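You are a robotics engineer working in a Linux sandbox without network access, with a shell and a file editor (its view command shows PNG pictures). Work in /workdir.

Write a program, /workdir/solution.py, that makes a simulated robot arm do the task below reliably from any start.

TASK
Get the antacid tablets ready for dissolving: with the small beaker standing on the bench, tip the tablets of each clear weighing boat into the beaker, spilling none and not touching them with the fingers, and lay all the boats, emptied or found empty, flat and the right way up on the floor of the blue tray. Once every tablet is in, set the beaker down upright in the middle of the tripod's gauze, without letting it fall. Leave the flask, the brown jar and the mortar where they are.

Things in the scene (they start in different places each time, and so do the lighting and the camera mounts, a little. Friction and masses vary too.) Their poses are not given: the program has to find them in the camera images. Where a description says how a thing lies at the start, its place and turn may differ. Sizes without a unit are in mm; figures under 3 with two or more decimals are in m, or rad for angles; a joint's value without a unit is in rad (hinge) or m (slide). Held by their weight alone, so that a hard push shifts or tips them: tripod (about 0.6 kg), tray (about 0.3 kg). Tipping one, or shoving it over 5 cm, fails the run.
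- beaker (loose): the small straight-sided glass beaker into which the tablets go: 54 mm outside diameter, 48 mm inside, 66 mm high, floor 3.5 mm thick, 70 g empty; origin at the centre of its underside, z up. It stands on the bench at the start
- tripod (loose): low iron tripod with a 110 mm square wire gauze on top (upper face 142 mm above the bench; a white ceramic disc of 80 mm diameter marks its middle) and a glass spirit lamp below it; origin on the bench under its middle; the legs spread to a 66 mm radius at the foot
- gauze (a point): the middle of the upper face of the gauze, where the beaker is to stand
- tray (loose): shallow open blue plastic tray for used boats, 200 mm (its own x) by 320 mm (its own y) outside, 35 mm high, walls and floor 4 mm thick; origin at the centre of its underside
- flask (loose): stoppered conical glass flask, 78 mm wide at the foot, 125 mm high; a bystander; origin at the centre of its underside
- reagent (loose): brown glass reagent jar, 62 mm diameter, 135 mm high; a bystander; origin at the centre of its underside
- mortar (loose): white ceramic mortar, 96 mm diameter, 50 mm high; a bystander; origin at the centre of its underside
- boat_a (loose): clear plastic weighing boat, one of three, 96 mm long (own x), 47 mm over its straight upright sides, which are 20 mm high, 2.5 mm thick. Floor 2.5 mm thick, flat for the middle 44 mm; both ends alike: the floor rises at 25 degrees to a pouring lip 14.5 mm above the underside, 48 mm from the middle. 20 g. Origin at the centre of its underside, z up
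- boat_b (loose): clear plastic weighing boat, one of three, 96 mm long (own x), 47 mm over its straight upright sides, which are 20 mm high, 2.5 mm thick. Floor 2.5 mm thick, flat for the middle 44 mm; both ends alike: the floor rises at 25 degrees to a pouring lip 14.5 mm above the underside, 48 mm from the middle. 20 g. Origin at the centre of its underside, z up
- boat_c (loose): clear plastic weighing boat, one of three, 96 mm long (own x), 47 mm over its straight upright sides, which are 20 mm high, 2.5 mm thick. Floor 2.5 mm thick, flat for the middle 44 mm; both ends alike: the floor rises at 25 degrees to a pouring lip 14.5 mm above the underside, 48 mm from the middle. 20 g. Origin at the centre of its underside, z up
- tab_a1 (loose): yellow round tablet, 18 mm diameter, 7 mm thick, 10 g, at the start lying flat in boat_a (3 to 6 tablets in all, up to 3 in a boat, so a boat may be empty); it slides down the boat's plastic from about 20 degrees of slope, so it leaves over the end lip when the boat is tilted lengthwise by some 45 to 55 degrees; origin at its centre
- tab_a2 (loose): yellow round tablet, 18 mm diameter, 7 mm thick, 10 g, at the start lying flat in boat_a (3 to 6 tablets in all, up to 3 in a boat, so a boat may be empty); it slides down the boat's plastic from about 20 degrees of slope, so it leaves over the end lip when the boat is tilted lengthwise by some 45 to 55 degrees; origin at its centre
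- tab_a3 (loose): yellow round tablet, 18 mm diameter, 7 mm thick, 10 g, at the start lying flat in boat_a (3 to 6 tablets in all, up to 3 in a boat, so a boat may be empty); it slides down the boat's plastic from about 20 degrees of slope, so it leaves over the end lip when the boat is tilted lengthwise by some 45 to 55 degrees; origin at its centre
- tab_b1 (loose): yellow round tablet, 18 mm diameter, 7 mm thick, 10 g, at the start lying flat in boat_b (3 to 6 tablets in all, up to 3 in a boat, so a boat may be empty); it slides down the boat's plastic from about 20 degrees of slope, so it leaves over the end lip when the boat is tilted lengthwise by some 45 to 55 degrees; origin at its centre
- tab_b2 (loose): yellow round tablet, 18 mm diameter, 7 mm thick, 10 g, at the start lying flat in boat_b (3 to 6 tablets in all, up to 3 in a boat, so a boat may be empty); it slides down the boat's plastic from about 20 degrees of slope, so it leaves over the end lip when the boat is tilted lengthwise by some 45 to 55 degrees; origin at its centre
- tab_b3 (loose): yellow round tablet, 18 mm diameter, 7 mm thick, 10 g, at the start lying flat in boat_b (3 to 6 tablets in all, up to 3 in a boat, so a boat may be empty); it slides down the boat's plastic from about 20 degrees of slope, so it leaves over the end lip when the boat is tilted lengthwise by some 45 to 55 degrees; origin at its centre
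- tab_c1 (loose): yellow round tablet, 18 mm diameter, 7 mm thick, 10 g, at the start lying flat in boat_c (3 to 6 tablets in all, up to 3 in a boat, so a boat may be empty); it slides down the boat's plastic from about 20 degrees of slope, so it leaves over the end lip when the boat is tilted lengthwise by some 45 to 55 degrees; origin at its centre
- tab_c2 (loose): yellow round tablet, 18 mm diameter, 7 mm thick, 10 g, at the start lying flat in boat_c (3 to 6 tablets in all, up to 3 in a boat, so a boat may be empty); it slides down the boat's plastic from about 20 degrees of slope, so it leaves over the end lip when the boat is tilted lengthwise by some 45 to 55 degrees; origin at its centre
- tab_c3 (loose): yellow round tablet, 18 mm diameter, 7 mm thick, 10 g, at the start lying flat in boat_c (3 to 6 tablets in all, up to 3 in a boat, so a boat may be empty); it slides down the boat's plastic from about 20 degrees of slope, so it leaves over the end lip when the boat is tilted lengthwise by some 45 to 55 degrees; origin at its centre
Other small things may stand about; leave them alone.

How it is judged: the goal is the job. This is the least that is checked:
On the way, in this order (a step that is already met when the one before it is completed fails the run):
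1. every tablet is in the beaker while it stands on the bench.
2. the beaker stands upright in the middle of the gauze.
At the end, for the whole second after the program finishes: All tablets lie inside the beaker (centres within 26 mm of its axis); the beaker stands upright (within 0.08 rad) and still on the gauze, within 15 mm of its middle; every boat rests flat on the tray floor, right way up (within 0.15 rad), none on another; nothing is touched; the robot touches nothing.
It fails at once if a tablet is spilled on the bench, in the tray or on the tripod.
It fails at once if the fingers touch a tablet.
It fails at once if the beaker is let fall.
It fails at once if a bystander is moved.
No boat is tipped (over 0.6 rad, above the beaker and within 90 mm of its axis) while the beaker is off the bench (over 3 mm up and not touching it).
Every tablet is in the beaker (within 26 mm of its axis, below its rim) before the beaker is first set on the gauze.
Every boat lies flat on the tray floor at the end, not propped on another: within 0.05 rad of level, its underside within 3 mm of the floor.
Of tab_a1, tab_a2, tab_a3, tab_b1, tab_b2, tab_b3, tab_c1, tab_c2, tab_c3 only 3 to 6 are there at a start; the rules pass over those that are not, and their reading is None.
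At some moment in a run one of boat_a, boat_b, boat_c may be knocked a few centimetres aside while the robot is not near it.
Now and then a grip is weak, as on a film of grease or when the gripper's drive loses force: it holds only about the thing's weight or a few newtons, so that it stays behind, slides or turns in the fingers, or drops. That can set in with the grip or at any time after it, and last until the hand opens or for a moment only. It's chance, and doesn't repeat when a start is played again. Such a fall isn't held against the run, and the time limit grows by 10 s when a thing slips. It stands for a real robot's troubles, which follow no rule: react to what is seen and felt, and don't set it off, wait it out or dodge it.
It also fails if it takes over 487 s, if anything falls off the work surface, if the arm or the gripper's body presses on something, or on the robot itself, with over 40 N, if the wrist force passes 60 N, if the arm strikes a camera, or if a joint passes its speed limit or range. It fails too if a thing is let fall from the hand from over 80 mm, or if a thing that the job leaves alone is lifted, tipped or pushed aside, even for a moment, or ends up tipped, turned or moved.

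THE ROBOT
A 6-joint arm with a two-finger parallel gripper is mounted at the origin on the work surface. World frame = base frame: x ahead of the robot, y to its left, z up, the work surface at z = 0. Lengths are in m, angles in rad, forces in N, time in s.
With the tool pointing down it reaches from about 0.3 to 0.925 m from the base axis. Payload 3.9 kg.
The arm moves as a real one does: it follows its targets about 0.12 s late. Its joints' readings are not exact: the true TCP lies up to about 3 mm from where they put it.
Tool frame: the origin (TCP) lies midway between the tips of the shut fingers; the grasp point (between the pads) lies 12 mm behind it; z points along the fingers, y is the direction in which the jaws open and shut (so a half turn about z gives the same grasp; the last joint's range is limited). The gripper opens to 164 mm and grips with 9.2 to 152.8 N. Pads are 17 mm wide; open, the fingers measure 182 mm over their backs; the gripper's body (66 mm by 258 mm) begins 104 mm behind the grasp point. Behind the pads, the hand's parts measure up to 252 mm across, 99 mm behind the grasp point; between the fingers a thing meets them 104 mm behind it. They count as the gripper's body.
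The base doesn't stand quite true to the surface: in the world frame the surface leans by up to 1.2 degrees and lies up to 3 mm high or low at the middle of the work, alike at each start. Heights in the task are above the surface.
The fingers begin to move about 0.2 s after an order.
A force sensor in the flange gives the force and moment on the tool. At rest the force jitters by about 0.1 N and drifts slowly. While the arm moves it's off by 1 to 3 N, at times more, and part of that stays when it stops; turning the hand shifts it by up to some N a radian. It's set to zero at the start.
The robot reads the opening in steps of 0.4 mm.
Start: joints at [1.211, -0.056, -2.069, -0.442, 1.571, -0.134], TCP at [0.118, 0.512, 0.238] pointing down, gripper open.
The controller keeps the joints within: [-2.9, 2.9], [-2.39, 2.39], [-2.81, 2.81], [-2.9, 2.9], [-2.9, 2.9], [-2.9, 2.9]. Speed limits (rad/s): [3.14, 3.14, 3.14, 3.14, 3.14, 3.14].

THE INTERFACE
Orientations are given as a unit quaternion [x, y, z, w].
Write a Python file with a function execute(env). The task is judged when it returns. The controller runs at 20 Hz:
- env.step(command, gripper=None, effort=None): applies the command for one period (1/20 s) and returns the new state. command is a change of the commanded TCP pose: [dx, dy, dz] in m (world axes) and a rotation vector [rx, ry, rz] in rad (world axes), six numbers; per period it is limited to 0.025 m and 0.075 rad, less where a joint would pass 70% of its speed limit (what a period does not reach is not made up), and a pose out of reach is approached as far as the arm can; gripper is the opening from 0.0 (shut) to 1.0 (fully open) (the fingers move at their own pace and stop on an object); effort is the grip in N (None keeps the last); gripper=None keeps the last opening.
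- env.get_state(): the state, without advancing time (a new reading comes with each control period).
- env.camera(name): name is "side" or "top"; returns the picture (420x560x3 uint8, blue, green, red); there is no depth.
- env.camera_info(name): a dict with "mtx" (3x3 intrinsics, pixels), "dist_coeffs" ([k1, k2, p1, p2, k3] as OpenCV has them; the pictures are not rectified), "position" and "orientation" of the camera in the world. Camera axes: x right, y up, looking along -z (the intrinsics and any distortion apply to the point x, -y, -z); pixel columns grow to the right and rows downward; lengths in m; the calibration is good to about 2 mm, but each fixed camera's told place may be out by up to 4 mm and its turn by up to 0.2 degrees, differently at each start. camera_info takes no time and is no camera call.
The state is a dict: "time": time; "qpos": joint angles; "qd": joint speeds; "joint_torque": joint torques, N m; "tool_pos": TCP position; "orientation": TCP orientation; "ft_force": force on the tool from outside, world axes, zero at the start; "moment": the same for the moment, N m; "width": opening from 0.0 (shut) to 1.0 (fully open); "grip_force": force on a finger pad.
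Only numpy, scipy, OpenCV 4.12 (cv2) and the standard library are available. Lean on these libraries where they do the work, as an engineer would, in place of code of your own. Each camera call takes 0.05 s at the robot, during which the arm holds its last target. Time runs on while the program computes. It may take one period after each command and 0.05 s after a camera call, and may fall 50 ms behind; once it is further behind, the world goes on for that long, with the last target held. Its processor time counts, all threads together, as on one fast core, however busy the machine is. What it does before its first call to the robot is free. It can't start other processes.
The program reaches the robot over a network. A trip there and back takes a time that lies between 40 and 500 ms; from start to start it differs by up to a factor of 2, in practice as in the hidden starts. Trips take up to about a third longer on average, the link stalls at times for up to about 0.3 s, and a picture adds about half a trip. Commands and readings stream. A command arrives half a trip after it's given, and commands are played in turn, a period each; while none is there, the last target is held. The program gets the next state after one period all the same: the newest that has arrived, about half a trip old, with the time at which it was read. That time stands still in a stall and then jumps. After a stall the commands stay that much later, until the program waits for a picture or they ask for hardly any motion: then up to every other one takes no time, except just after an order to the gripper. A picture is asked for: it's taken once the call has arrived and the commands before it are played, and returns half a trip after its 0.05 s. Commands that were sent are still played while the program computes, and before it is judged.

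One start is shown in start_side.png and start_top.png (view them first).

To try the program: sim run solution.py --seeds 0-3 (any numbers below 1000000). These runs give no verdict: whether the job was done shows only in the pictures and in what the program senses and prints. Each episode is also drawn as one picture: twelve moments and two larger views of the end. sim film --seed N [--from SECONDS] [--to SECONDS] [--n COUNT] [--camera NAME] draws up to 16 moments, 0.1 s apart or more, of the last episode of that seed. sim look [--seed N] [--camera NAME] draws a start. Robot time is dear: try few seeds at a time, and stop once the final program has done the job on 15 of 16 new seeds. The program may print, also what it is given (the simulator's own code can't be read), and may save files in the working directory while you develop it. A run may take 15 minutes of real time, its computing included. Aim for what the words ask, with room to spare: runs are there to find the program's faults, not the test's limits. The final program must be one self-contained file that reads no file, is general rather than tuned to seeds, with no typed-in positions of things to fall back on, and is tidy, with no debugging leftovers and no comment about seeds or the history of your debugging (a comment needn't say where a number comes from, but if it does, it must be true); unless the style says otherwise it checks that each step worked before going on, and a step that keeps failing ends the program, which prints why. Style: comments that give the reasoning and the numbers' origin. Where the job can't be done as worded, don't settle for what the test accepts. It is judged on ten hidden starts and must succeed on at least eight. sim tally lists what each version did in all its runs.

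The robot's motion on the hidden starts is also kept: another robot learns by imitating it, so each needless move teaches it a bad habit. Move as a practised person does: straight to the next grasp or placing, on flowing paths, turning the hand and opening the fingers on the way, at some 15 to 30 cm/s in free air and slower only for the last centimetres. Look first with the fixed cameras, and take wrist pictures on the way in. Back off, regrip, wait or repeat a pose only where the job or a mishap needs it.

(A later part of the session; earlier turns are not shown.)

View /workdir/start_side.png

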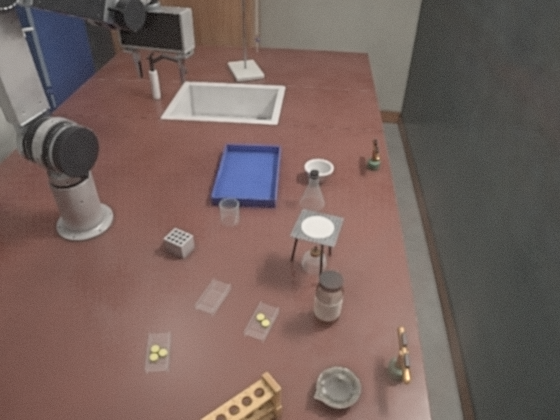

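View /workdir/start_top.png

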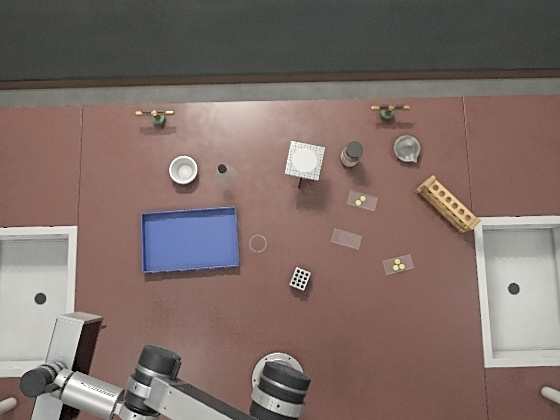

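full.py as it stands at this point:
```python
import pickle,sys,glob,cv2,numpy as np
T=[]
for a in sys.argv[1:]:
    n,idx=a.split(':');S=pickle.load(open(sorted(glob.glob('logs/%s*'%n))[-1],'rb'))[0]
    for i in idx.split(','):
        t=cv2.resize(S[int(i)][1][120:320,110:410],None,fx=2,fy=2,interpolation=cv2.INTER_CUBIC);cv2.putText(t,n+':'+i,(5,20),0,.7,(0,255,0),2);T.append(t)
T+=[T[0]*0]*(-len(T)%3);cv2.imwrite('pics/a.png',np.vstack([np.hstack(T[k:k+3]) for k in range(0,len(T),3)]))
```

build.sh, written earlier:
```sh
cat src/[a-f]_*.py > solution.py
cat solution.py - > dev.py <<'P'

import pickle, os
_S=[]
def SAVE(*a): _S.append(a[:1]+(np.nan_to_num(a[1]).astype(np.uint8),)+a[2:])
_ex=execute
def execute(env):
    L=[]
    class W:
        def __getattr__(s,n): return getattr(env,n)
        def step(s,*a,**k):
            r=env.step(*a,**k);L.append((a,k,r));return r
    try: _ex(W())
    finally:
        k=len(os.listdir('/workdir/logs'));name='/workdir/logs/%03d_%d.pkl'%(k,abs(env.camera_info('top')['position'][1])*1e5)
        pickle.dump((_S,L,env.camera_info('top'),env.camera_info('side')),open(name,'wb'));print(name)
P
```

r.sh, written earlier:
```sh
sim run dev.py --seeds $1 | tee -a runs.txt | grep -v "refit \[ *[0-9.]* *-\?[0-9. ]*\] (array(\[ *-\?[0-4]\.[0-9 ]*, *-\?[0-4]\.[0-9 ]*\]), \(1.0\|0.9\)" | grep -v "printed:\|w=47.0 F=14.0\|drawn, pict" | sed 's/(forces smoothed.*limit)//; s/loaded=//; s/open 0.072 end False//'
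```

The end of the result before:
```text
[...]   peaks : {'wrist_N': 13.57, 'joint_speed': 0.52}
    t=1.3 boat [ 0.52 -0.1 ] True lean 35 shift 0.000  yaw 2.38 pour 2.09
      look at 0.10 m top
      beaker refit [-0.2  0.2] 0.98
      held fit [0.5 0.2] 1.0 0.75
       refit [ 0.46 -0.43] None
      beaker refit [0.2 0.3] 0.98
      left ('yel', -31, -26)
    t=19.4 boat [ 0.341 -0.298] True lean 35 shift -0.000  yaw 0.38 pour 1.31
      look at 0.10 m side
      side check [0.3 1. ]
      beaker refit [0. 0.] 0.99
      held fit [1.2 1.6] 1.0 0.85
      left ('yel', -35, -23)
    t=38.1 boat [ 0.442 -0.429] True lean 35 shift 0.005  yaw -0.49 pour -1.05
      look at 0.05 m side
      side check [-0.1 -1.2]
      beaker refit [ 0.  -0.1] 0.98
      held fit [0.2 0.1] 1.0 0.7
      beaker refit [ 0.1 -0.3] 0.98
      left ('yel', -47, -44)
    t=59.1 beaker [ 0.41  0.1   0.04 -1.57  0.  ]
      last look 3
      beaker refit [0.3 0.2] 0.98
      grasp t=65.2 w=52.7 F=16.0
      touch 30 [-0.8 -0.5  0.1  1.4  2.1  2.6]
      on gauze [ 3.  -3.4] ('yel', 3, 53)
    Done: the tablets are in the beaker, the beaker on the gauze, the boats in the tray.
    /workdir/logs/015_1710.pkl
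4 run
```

```bash
cd /workdir; cat > scan.py <<'E'
import pickle,glob,sys,numpy as np
for f in sorted(glob.glob('logs/*')):
    if int(f[5:8])<int(sys.argv[1]):continue
    S,L,ti,si=pickle.load(open(f,'rb'));R=[r for _,_,r in L];out=[];i=0;n=0
    while i<len(R):
        if R[i]['grip_force']>12 and R[i-1]['grip_force']<12:
            j=i;w=R[i]['width'];n+=1
            while j<len(R) and abs(R[j]['width']-w)<.012:j+=1
            F=np.array([r['grip_force'] for r in R[i:j]]);lo=np.flatnonzero(F[:-3]<10)
            if len(lo):out.append('weak@%.1f(+%.1fs,z%.0f,F%.1f,%d steps of %d)'%(R[i+lo[0]]['time'],R[i+lo[0]]['time']-R[i]['time'],R[i+lo[0]]['tool_pos'][2]*1e3,F[lo].min(),len(lo),j-i))
            if j<len(R) and R[j]['width']<w:out.append('LOST@%.1f z%.0f'%(R[j]['time'],R[j]['tool_pos'][2]*1e3))
            i=j
        i+=1
    print(f,n,*out)
E
python3 scan.py 0; python3 full.py 011:-1 012:-1 013:-1 014:-1 015:-1 003:-1
```

View /workdir/pics/a.png

```text
logs/000_2082.pkl 7 weak@8.7(+0.6s,z9,F6.4,101 steps of 117) weak@43.9(+3.9s,z94,F7.3,63 steps of 118)
logs/001_2082.pkl 5 weak@24.7(+0.2s,z6,F0.6,15 steps of 22) LOST@25.6 z29
logs/002_1129.pkl 5
logs/003_2332.pkl 4
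logs/004_614.pkl 6 weak@42.8(+0.2s,z4,F1.3,27 steps of 33) weak@45.5(+0.2s,z4,F0.6,26 steps of 33)
logs/005_997.pkl 4
logs/006_1129.pkl 3
logs/007_59.pkl 4 weak@8.6(+0.2s,z9,F1.2,27 steps of 34)
logs/008_1911.pkl 3
logs/009_2585.pkl 8 weak@68.0(+0.2s,z4,F0.7,30 steps of 37)
logs/010_213.pkl 3
logs/011_2585.pkl 4
logs/012_1403.pkl 5 weak@47.3(+0.2s,z1,F1.6,28 steps of 35)
logs/013_549.pkl 4
logs/014_56.pkl 4
logs/015_1710.pkl 4
```

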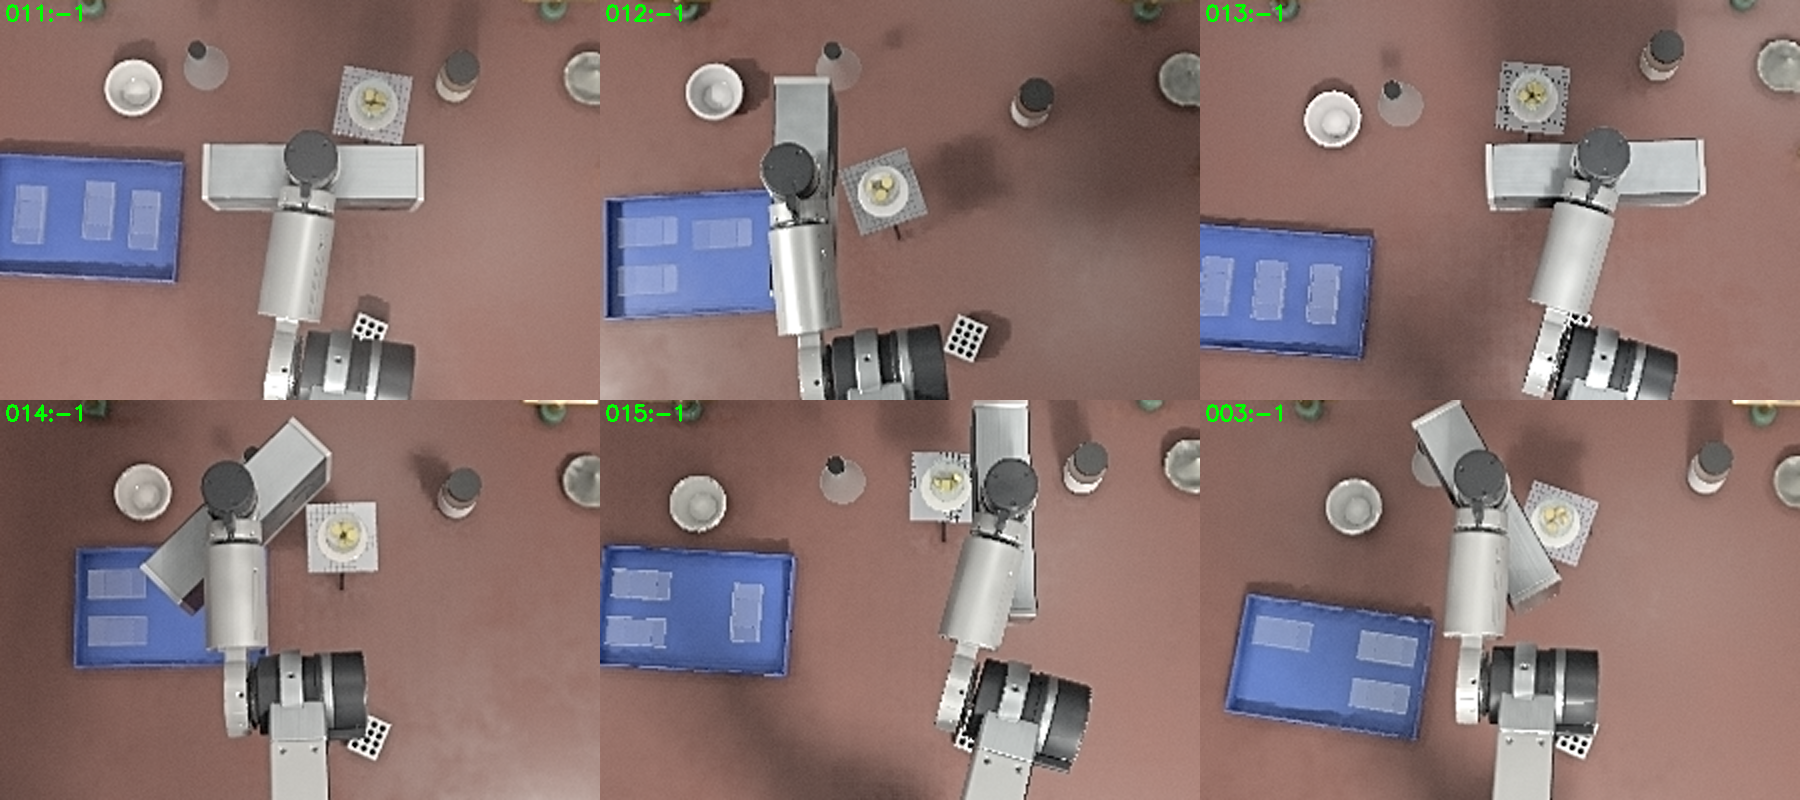

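```bash
cd /workdir; cat build.sh r.sh; wc -l src/*; cat src/a_head.py src/b_vision.py
```

```bash
cd /workdir; cat src/c_arm.py src/d_scene.py
```

```bash
cd /workdir; cat src/e_plan.py
```

```bash
cd /workdir; cat src/f_run.py
```

```text
cat src/[a-f]_*.py > solution.py
cat solution.py - > dev.py <<'P'

import pickle, os
_S=[]
def SAVE(*a): _S.append(a[:1]+(np.nan_to_num(a[1]).astype(np.uint8),)+a[2:])
_ex=execute
def execute(env):
    L=[]
    class W:
        def __getattr__(s,n): return getattr(env,n)
        def step(s,*a,**k):
            r=env.step(*a,**k);L.append((a,k,r));return r
    try: _ex(W())
    finally:
        k=len(os.listdir('/workdir/logs'));name='/workdir/logs/%03d_%d.pkl'%(k,abs(env.camera_info('top')['position'][1])*1e5)
        pickle.dump((_S,L,env.camera_info('top'),env.camera_info('side')),open(name,'wb'));print(name)
P
sim run dev.py --seeds $1 | tee -a runs.txt | grep -v "refit \[ *[0-9.]* *-\?[0-9. ]*\] (array(\[ *-\?[0-4]\.[0-9 ]*, *-\?[0-4]\.[0-9 ]*\]), \(1.0\|0.9\)" | grep -v "printed:\|w=47.0 F=14.0\|drawn, pict" | sed 's/(forces smoothed.*limit)//; s/loaded=//; s/open 0.072 end False//'
   80 src/a_head.py
  442 src/b_vision.py
  133 src/c_arm.py
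  154 src/d_scene.py
  403 src/e_plan.py
  439 src/f_run.py
 1651 total
"""Tip the tablets of three weighing boats into a beaker, lay the boats in the
tray, and stand the beaker on the tripod's gauze.

Everything is worked out in the bench frame (the world frame leaned so that the
bench is z = 0), in m and rad. A hand pose is [x, y, z, yaw, pitch]: yaw is the
heading of the tool's x axis, and a positive pitch swings the fingertips towards
that heading. The jaw axis always stays level.
"""
import itertools
from dataclasses import dataclass, replace

import cv2
import numpy as np
from scipy import ndimage, optimize
from scipy.sparse import csgraph
from scipy.spatial import KDTree
from scipy.spatial.transform import Rotation

cv2.setNumThreads(1)  # all threads' time is charged, so more of them gain nothing

# The bench in the world frame, the same at each start: a plane fitted to five
# fingertip touches (0.12 mm worst residual).
BENCH_ORIGIN = np.array([0.0, 0.0, -0.0124])
BENCH_TURN = Rotation.from_rotvec([-0.00127, -0.02028, 0.0])

# Sizes from the task description.
BOAT_HALF = np.array([0.048, 0.0235])
BOAT_HEIGHT, LIP_HEIGHT = 0.020, 0.0145
TABLET_SEEN = 0.008  # the middle of what a camera sees of a tablet, above the boat's underside
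TABLET_FIELD = (0.040, 0.013)  # half size of where the tablets' middles can be in a boat
BEAKER_RADIUS, BEAKER_HEIGHT = 0.027, 0.066
GAUZE_HALF, GAUZE_HEIGHT, TRIPOD_FOOT = 0.055, 0.142, 0.066
TRAY_HALF = np.array([0.100, 0.160])
TRAY_HEIGHT, TRAY_WALL = 0.035, 0.004
TALLEST = 0.165  # the tallest thing on the bench, a test-tube rack, measures 0.155 in the pictures
FULL_OPENING = 0.164
PERIOD = 0.05


class Failure(Exception):
    """The job cannot go on; the message says why."""


class Mishap(Exception):
    """A step went wrong in a way that a fresh look and another try may mend."""


def heading(angle):
    return np.array([np.cos(angle), np.sin(angle)])


def turn(points, angle):
    """Turn xy points about the origin."""
    c, s = np.cos(angle), np.sin(angle)
    return np.asarray(points) @ np.array([[c, s], [-s, c]])


def at_height(xy, z):
    xy = np.asarray(xy, float)
    return np.concatenate([xy, np.broadcast_to(z, xy.shape[:-1])[..., None]], -1)


def wrap(angle, period=2 * np.pi):
    return (angle + period / 2) % period - period / 2


def circle(count):
    return heading(np.linspace(0, 2 * np.pi, count, endpoint=False)).T


def outline(half, spacing):
    """Points round a rectangle, and the outward normal at each."""
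    points, normals = [], []
    for axis, sign in itertools.product((0, 1), (1, -1)):
        along = half[1 - axis]
        for t in np.linspace(-along, along, int(np.ceil(2 * along / spacing)) + 1):
            points.append(np.roll([sign * half[axis], t], axis))
            normals.append(np.roll([sign, 0.0], axis))
    return np.array(points), np.array(normals)


# ---------------------------------------------------------------- seeing

# The part of the bench that is searched: all that the arm can reach ahead of it.
MAP_STEP = 0.003
MAP_XY = np.stack(np.meshgrid(np.arange(0.12, 0.93, MAP_STEP),
                              np.arange(-0.72, 0.72, MAP_STEP), indexing="ij"), -1)


@dataclass(eq=False)
class Boat:
    xy: np.ndarray
    yaw: float
    floor: float  # height of what it stands on
    quality: float = 0.0  # of the outline's fit, up to 1; 0 if put there and not yet seen
    load: np.ndarray = None  # the middle of its tablets, if it has any

    @property
    def loaded(self):
        return self.load is not None

    @property
    def done(self):
        return self.floor > 0 and not self.loaded

    def gap_to(self, other):
        """How far the ends lie from those of another sighting."""
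        return np.linalg.norm(self.xy - other.xy) + BOAT_HALF[0] * abs(wrap(self.yaw - other.yaw, np.pi))

    def points(self, spacing, grow=0.0, z=BOAT_HEIGHT):
        edge = outline(BOAT_HALF + grow, spacing)[0]
        return at_height(self.xy + turn(edge, self.yaw), self.floor + z)


@dataclass
class Placed:
    xy: np.ndarray
    yaw: float = 0.0

    def local(self, xy):
        return turn(xy - self.xy, -self.yaw)


class Camera:
    """A fixed camera, placed in the bench frame."""

    def __init__(self, info):
        self.matrix = np.asarray(info["mtx"], float)
        self.distortion = np.asarray(info["dist_coeffs"], float)
        self.position = BENCH_TURN.inv().apply(np.asarray(info["position"]) - BENCH_ORIGIN)
        told = BENCH_TURN.inv() * Rotation.from_quat(info["orientation"])
        self.axes = told.as_matrix() * [1, -1, -1]  # to OpenCV's camera axes

    def project(self, points):
        """As cv2.projectPoints, less its Jacobian, which is too slow for whole maps."""
        k1, k2, p1, p2, k3 = self.distortion
        local = (points - self.position) @ self.axes
        x, y = local[..., 0] / local[..., 2], local[..., 1] / local[..., 2]
        r2 = x * x + y * y
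        radial = 1 + r2 * (k1 + r2 * (k2 + r2 * k3))
        u = x * radial + 2 * p1 * x * y + p2 * (r2 + 2 * x * x)
        v = y * radial + 2 * p2 * x * y + p1 * (r2 + 2 * y * y)
        return np.stack([u, v], -1) * np.diag(self.matrix)[:2] + self.matrix[:2, 2]

    def back_project(self, pixels, z):
        pixels = np.asarray(pixels, float).reshape(-1, 1, 2)
        rays = at_height(cv2.undistortPoints(pixels, self.matrix, self.distortion)[:, 0], 1.0)
        rays = rays @ self.axes.T
        return (self.position + rays * (z - self.position[2]) / rays[:, 2:])[:, :2]

    def sample(self, image, points):
        """The image's values at a 2-D array of points in space."""
        pixels = self.project(points).astype(np.float32)
        return cv2.remap(image, pixels, None, cv2.INTER_LINEAR, borderMode=cv2.BORDER_REPLICATE)


def paleness(image, dulling=3.5):
    """Clear things lighten the red bench and the blue tray and dull their colour.

    The lightening is the sharper cue; only the dulling is left where the bench glares.
    """
    blue, green, red = cv2.split(image)
    weakest = cv2.min(cv2.min(blue, green), red)
    return cv2.GaussianBlur(weakest - dulling * np.abs(red - green), (3, 3), 0.6)


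def redness(image):
    _, green, red = cv2.split(cv2.GaussianBlur(image, (3, 3), 0.7))
    return (red - green) / (red + green + 10)


def yellowness(image):
    """Green above blue, less the little of it that comes with the bench's red."""
    blue, green, red = cv2.split(cv2.GaussianBlur(image, (3, 3), 0.7))
    return green - blue - 0.2 * np.maximum(red - green, 0)


def edge_contrast(camera, pale, points, normals):
    """How much paler it is just inside an outline than outside, at each of its points."""
    step = at_height(0.0025 * normals, 0.0)
    inside, outside = camera.sample(pale, np.stack([points - step, points + step]))
    return inside - outside


def maximise(score, start, steps):
    simplex = start + np.vstack([np.zeros(len(start)), np.diag(steps)])
    fit = optimize.minimize(lambda p: -score(p), start, method="Nelder-Mead",
                            options=dict(initial_simplex=simplex, xatol=2e-4, fatol=1e-3))
    return fit.x, -fit.fun


def align_on_base(camera, image):
    """Shift the camera so that the arm's white base flange appears at the origin.

    The told camera pose puts things up to 8 mm out, nearly alike all over the bench.
    """
    flange_radius, flange_height = 0.0855, 0.018  # fitted to top pictures
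    normals = heading(np.radians(np.arange(-45, 120, 3.0))).T  # the arc the shoulder leaves in view
    pale = paleness(image)

    def score(xy):
        points = at_height(xy + flange_radius * normals, flange_height)
        return np.tanh(edge_contrast(camera, pale, points, normals) / 100).mean()

    grid = itertools.product(np.arange(-0.012, 0.0121, 0.003), repeat=2)
    xy, quality = maximise(score, max(map(np.array, grid), key=score), [0.001, 0.001])
    if quality < 0.3:
        raise Failure("the arm's base is not in the top picture")
    # So aligned, held boats were still seen 2 mm further out than the arm had them.
    camera.position[:2] -= xy + [0.002, 0]


def rectangle_candidates(view, half, scale, count, allowed=True):
    """Poses at which a pale rectangle's outline fits a map of the bench, best first.

    The outline is scored in eight parts and the weaker parts count, so that one
    strong edge of something else does not pass for the whole.
    """
    view = cv2.GaussianBlur(view, (3, 3), 0.8)
    slope = np.stack([cv2.Sobel(view, cv2.CV_32F, 0, 1), cv2.Sobel(view, cv2.CV_32F, 1, 0)]) / 4
    pad = int(np.hypot(*half) / MAP_STEP) + 2
    slope = np.pad(slope / (np.hypot(*slope) + scale), ((0, 0), (pad, pad), (pad, pad)))
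    hidden = np.isnan(slope).any(0)
    slope[:, hidden] = 0
    hidden = np.float32(0.3) * hidden  # what can't be seen is given the benefit of the doubt
    rows, cols = view.shape
    best, best_yaw = np.full(view.shape, -1, np.float32), np.zeros(view.shape)
    for yaw in np.arange(0, np.pi / (2 if half[0] == half[1] else 1), np.radians(7.5)):
        parts = []
        for axis in (0, 1):
            normal = heading(yaw + axis * np.pi / 2).astype(np.float32)
            rise = normal[0] * slope[0] + normal[1] * slope[1]
            inwards = {1: hidden - rise, -1: hidden + rise}
            for side, part in itertools.product((1, -1), repeat=2):
                spots = [np.roll([side * half[axis], part * t * half[1 - axis]], axis)
                         for t in (0.2, 0.7)]
                cells = np.rint(turn(spots, yaw) / MAP_STEP).astype(int) + pad
                parts.append(sum(inwards[side][i:i + rows, j:j + cols] for i, j in cells) / 2)
        score = (sum(parts) / len(parts) + np.minimum.reduce(parts)) / 2
        best_yaw[score > best] = yaw
        best = np.maximum(best, score)
    return [np.r_[MAP_XY[cell], best_yaw[cell]] for cell in peaks(np.where(allowed, best, -1), count)]


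def peaks(score, count):
    """The cells of a map's highest local maxima, at least 2 cm apart."""
    cells = np.argwhere(score == cv2.dilate(score, np.ones((13, 13), np.uint8)))
    return [tuple(cell) for cell in cells[np.argsort(-score[tuple(cells.T)])[:count]]]


def fit_rectangle(camera, pale, pose, half, heights, scale):
    """Refine a pose [x, y, yaw]; heights(normals) gives the height of each visible edge.

    The quality (up to 1) says whether all the outline is there, however faintly.
    """
    points, normals = outline(half, 0.004)
    keep = (np.abs(points) < half - 0.003).any(1)  # corners are blurred
    points, normals = points[keep], normals[keep]
    z = np.broadcast_to(heights(normals), len(points))

    def contrast(p):
        edge = at_height(p[:2] + turn(points, p[2]), z)
        return edge_contrast(camera, pale, edge, turn(normals, p[2]))

    # Points at or near hidden parts are left out, or the fit would shy away from those.
    shifts = at_height(0.003 * circle(4), 0.0)
    keep = ~np.isnan(sum(contrast(pose + shift) for shift in shifts))
    if keep.mean() < 0.55:
        return pose, 0.0
    points, normals, z = points[keep], normals[keep], z[keep]

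    def score(p):
        return np.nan_to_num(np.tanh(contrast(p) / scale)).mean()

    # A shaded wall makes a second, false edge a few mm off, so a few starts are compared.
    starts = [pose + [*turn([0, across], pose[2]), twist]
              for across in np.arange(-0.006, 0.0061, 0.002) for twist in (-0.06, 0, 0.06)]
    pose, _ = maximise(score, max(starts, key=score), [0.002, 0.002, 0.03])
    found = np.nan_to_num(np.tanh(contrast(pose) / (scale / 4)), nan=0.7)
    parts = [part.mean() for part in np.array_split(found, 10)]
    return pose, (np.mean(parts) + np.min(parts)) / 2


def find_tray(camera, image):
    blue, green, red = cv2.split(image)
    mask = ((blue > red + 20) & (blue > green + 12)).astype(np.uint8)
    contours = cv2.findContours(mask, cv2.RETR_EXTERNAL, cv2.CHAIN_APPROX_NONE)[0]
    for contour in sorted(contours, key=cv2.contourArea, reverse=True)[:3]:
        edge = camera.back_project(contour, 0.7 * TRAY_HEIGHT)  # mostly rim, partly foot
        middle, size, angle = cv2.minAreaRect(edge.astype(np.float32))
        if np.allclose(sorted(size), 2 * TRAY_HALF, atol=0.02):
            return Placed(np.array(middle), np.radians(angle + 90 * (size[0] > size[1])))
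    raise Failure("the blue tray is not in the top picture")


def find_gauze(camera, image):
    """The gauze is the one grey square of its size."""
    half = np.full(2, GAUZE_HALF)
    grey = np.clip(1 - np.abs(redness(image)) / 0.12, 0, 1) * image[..., 1]
    view = camera.sample(grey, at_height(MAP_XY, GAUZE_HEIGHT))
    fits = [fit_rectangle(camera, grey, pose, half, lambda n: GAUZE_HEIGHT, 60)
            for pose in rectangle_candidates(view, half, 20, 3)]
    pose, quality = max(fits, key=lambda fit: fit[1])
    if quality < 0.5:
        raise Failure("the tripod's gauze is not in the top picture")
    return Placed(pose[:2], pose[2])


def tripod_legs(gauze, yaw, z):
    """Points down the three legs, the first of which stands towards yaw."""
    radius = np.interp(z, [0, GAUZE_HEIGHT], [TRIPOD_FOOT, 0.042])  # at the top: from side pictures
    return np.array([at_height(gauze.xy + np.outer(radius, heading(yaw + leg * 2 * np.pi / 3)), z)
                     for leg in range(3)])


def find_leg_yaw(side, image, gauze):
    """One leg stands square to a side of the gauze; the dark lines in the side view tell which."""
    lines = cv2.morphologyEx(image[..., 2], cv2.MORPH_BLACKHAT, np.ones((7, 7), np.uint8))
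    lines = cv2.dilate(lines, np.ones((1, 5), np.uint8))  # the side camera is a few mm out
    z = np.linspace(0.005, 0.09, 12)
    return max(gauze.yaw + np.arange(4) * np.pi / 2,
               key=lambda yaw: side.sample(lines, tripod_legs(gauze, yaw, z)).mean())


def find_yellow(camera, image, xy, yaw, half, z):
    """The middle of the tablets within a level rectangle, or None if there are none."""
    grid = np.stack(np.meshgrid(*(np.arange(-h, h, 0.0015) for h in half)), -1)
    spots = xy + turn(grid, yaw)
    yellow = camera.sample(yellowness(image), at_height(spots, z))
    spots, yellow = spots[~np.isnan(yellow)], yellow[~np.isnan(yellow)]
    if not len(yellow):
        return None
    ground, peak = np.percentile(yellow, 20), yellow.max()
    DBG.append(('yel', round(ground), round(peak)))
    # On the bench tablets measure 22 to 60 and all else under 8. Colours are blurred in
    # the pictures, so against the tray's blue (-45) a tablet only just reaches 0.
    if peak < (14 if ground > -15 else 0.2 * ground):
        return None
    weight = np.clip(((yellow - ground) / (peak - ground) - 0.35) / 0.25, 0, 1)
    return weight @ spots / weight.sum()


def boat_edge_heights(camera, pose, normals):
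    """The outline is made by the lips, the far wall's top and the near wall's lower part."""
    near = turn(normals, pose[2]) @ (camera.position[:2] - pose[:2]) > 0
    return np.where(normals[:, 0] != 0, LIP_HEIGHT, np.where(near, 0.3, 1.0) * BOAT_HEIGHT)


def fit_held_boat(camera, image, middle, yaw):
    """How far the front of a level boat is seen from where its middle would put it, or None."""
    points, normals = outline(BOAT_HALF, 0.003)
    front = (points[:, 0] > 0.012) & (np.abs(points) < BOAT_HALF - 0.003).any(1)
    points, normals = points[front], normals[front]
    z = middle[2] + boat_edge_heights(camera, np.r_[middle[:2], yaw], normals)
    pale, lip = paleness(image), normals[:, 0] > 0

    def fit(shift, scale):
        edge = at_height(middle[:2] + shift + turn(points, yaw), z)
        return np.nan_to_num(np.tanh(edge_contrast(camera, pale, edge, turn(normals, yaw)) / scale))

    grid = itertools.product(np.arange(-0.009, 0.01, 0.003), repeat=2)
    start = max(map(np.array, grid), key=lambda shift: fit(shift, 30).sum())
    clear = np.prod([fit(start + step, 30) for step in 0.003 * circle(4)], 0) != 0  # not hidden
    shift, _ = maximise(lambda shift: fit(shift, 30)[clear].sum() / 20, start, [0.001, 0.001])
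    found = fit(shift, 8)
    print('  held fit', (shift * 1e3).round(1), round(found[lip].mean(), 2), round(found[~lip].mean(), 2))
    return shift if found[lip].mean() > 0.5 and found[~lip].mean() > 0.25 else None


def tints(blue, green, red):
    """Whether colours have the bench's red, and whether the tray's blue."""
    return (red > green + 5) & (green < blue + 18), blue > red + 8


def fit_boat(camera, image, pose, tray):
    """The boat near a pose [x, y, yaw], or None if there is none."""
    floor = TRAY_WALL if (np.abs(tray.local(pose[:2])) < TRAY_HALF).all() else 0.0
    pose, quality = fit_rectangle(camera, paleness(image), pose, BOAT_HALF,
                                  lambda normals: floor + boat_edge_heights(camera, pose, normals), 16)
    # The bench or the tray shows through a boat; opaque things of its size hide them.
    spots = itertools.product((-0.038, -0.03, 0, 0.03, 0.038), (-0.012, 0, 0.012))
    spots = at_height(pose[:2] + turn(list(spots), pose[2]), 0.01)
    tinted = tints(*camera.sample(image, spots[None])[0].T)[floor > 0]
    DBG.append((pose.round(3), round(quality, 2), round(tinted.mean(),2)))
    if quality < 0.7 or tinted.mean() < 0.55:
        return None
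    half = TABLET_FIELD if floor else BOAT_HALF
    load = find_yellow(camera, image, pose[:2], pose[2], half, floor + TABLET_SEEN)
    return Boat(pose[:2], pose[2], floor, quality, load)


def find_boats(camera, image, tray):
    """All that look like boats, best first."""
    spots = at_height(MAP_XY, 0.012)
    tinted = np.logical_or(*tints(*cv2.split(camera.sample(image, spots))))
    allowed = cv2.blur(tinted.astype(np.float32), (21, 21)) > 0.5
    candidates = rectangle_candidates(camera.sample(paleness(image), spots), BOAT_HALF, 4, 7, allowed)
    fits = [fit_boat(camera, image, pose, tray) for pose in candidates]
    boats = []
    for boat in sorted(filter(None, fits), key=lambda b: -b.quality):
        if all(np.linalg.norm(boat.xy - other.xy) > 0.04 for other in boats):
            boats.append(boat)
    return boats


def on_circle(view, radius):
    """For each cell of a map, the values at 20 places on a circle round it."""
    return np.stack([np.roll(view, -np.rint(direction * radius / MAP_STEP).astype(int), (0, 1))
                     for direction in circle(20)])


def fit_beaker(camera, image, xy):
    """The place near xy at which a drawing of the empty beaker best explains the picture.

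    Rim and wall lie up to 13 mm apart in the picture and either may be the
    brighter, so each is drawn by itself, with a free brightness round the circle.
    """
    corner = np.rint(camera.project(at_height(xy, BEAKER_HEIGHT / 2))).astype(int) - 14
    size, fine = 29, 3
    crop = cv2.getRectSubPix(image, (size, size), tuple(corner + 14.0))
    patch = crop.min(2).ravel()
    ring = circle(72)
    waves = [np.ones(72), ring[:, 0], ring[:, 1]]
    rim = [at_height(r * ring, BEAKER_HEIGHT) for r in (0.0245, 0.0255, 0.0265)]
    wall = [at_height(0.0255 * ring, z) for z in np.linspace(0.002, 0.064, 12)]
    u, v = np.mgrid[-1:1:size * 1j, -1:1:size * 1j].reshape(2, -1)
    ground = np.stack([np.ones_like(u), u, v, u * u, u * v, v * v], 1)
    layers = []
    for part in (rim, wall):
        pixels = (camera.project(np.concatenate(part) + np.r_[xy, 0]) - corner + 0.5) * fine
        for wave in waves:
            drawn = np.histogram2d(*pixels.T[::-1], size * fine, [[0, size * fine]] * 2,
                                   weights=np.tile(wave, len(part)))[0]
            layers.append(cv2.GaussianBlur(drawn.astype(np.float32), (0, 0), 0.4 * fine))
    layers = np.dstack(layers)
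    cells = np.dstack(np.meshgrid(*[np.arange(size) * fine + 1.0] * 2)).astype(np.float32)
    # Glints and opaque neighbours are far brighter or darker than glass.
    use = np.abs(patch - np.nanmedian(patch)) < 55

    def misfit(columns):
        gains = np.linalg.lstsq(columns[use], patch[use], rcond=None)[0]
        return np.abs(columns[use] @ gains - patch[use]).mean()

    def score(shift):
        where = cells - (shift * fine).astype(np.float32)
        drawn = cv2.remap(layers, where, None, cv2.INTER_LINEAR).reshape(size * size, -1)
        return -misfit(np.hstack([ground, drawn]))

    shift, _ = maximise(score, np.zeros(2), [0.5, 0.5])
    z = BEAKER_HEIGHT
    return camera.back_project(camera.project(at_height(xy, z)) + shift, z)[0]


def track_beaker(camera, image, xy):
    """The place and quality of the beaker's outer outline, which tablets inside don't disturb."""
    normals = circle(36)
    z = np.where(normals @ (xy - camera.position[:2]) > 0, 1.0, 0.45) * BEAKER_HEIGHT
    pale = paleness(image, 2.0)

    def score(middle):
        edge = at_height(middle + (BEAKER_RADIUS + 0.001) * normals, z)
        return np.nan_to_num(np.tanh(edge_contrast(camera, pale, edge, normals) / 12), nan=0.5).mean()

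    return maximise(score, max(xy + np.vstack([[0, 0], 0.004 * circle(6)]), key=score), [0.001, 0.001])


def find_beaker(camera, image, near=None):
    """The beaker is a thin pale ring; near=(xy, distance) narrows the search."""
    spots = at_height(MAP_XY, 0.65 * BEAKER_HEIGHT)
    pale = paleness(image, 1.0)  # colour is too blurred in the pictures to show a thin ring well
    view = cv2.GaussianBlur(camera.sample(pale, spots), (3, 3), 0.6)
    inner, ring, outer = (on_circle(view, r) for r in (0.017, 0.0255, 0.034))
    if near:  # by now it may hold tablets, which are pale too
        inner = np.where(on_circle(camera.sample(yellowness(image), spots) > 10, 0.017), outer, inner)
    score = np.nan_to_num(np.tanh((ring - np.maximum(inner, outer)) / 7), nan=0.3).mean(0)
    on_bench = on_circle(camera.sample(redness(image), spots) > 0.04, 0.036).mean(0) > 0.6
    score[~on_bench] = -1
    if near:
        score[np.linalg.norm(MAP_XY - near[0], axis=-1) > near[1]] = -1
    cell = peaks(score, 1)[0]
    DBG.append(('beaker', [round(float(score[c]), 2) for c in peaks(score, 3)], MAP_XY[cell]))
    if score[cell] < 0.6:
        return None
    return MAP_XY[cell]


def find_caps(camera, image, radius, height, least):
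    """Even, dark grey discs, such as the jar's lid or the flask's stopper, best first."""
    _, green, red = cv2.split(image)
    spots = at_height(MAP_XY, height)
    view = camera.sample(red + 3 * np.abs(red - green), spots)
    inside = np.maximum(on_circle(view, radius - 0.005), on_circle(view, radius / 3)).max(0)
    score = np.tanh((on_circle(view, radius + 0.005) - inside) / 30).mean(0)
    score[camera.sample(redness(image), spots) > 0.04] = -1  # a shadow on the bench
    return [MAP_XY[cell] for cell in peaks(score, 3) if score[cell] > least]


def not_bench(image):
    """1 where a pixel lacks the bench's red, allowing for glare by a wide local median."""
    red = redness(image)
    levels = np.clip(red * 1000, 0, 255).astype(np.uint8)
    usual = np.maximum(cv2.medianBlur(levels, 71) / 1000, 0.03)
    return ((red < 0.4 * usual) | (yellowness(image) > 12)).astype(np.float32)


def find_clutter(top, top_image, side, side_image, explained):
    """Points on the unnamed things: footprints from the top, heights from the side."""
    footprint = top.sample(not_bench(top_image), at_height(MAP_XY, 0.0)) > 0.5
    footprint = ndimage.binary_opening(footprint & ~explained, iterations=2)
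    footprint = ndimage.binary_fill_holes(footprint)
    chosen = ndimage.binary_dilation(footprint)[::3, ::3]
    cells = MAP_XY[::3, ::3][chosen]
    levels = np.linspace(0.015, TALLEST, 11)
    columns = at_height(np.repeat(cells[:, None], len(levels), 1), levels)
    solid = side.sample(cv2.dilate(not_bench(side_image), None), columns) > 0.5
    solid |= side.project(columns)[..., 1] > len(side_image) - 1  # out of the picture
    solid[:, :2] = True
    solid = np.maximum.accumulate(solid[:, ::-1], 1)[:, ::-1]
    rim = ~ndimage.binary_erosion(chosen)[chosen]
    surface = rim[:, None] | ~np.roll(solid, -1, 1) | (levels == TALLEST)
    return columns[solid & surface]
DBG = []
```

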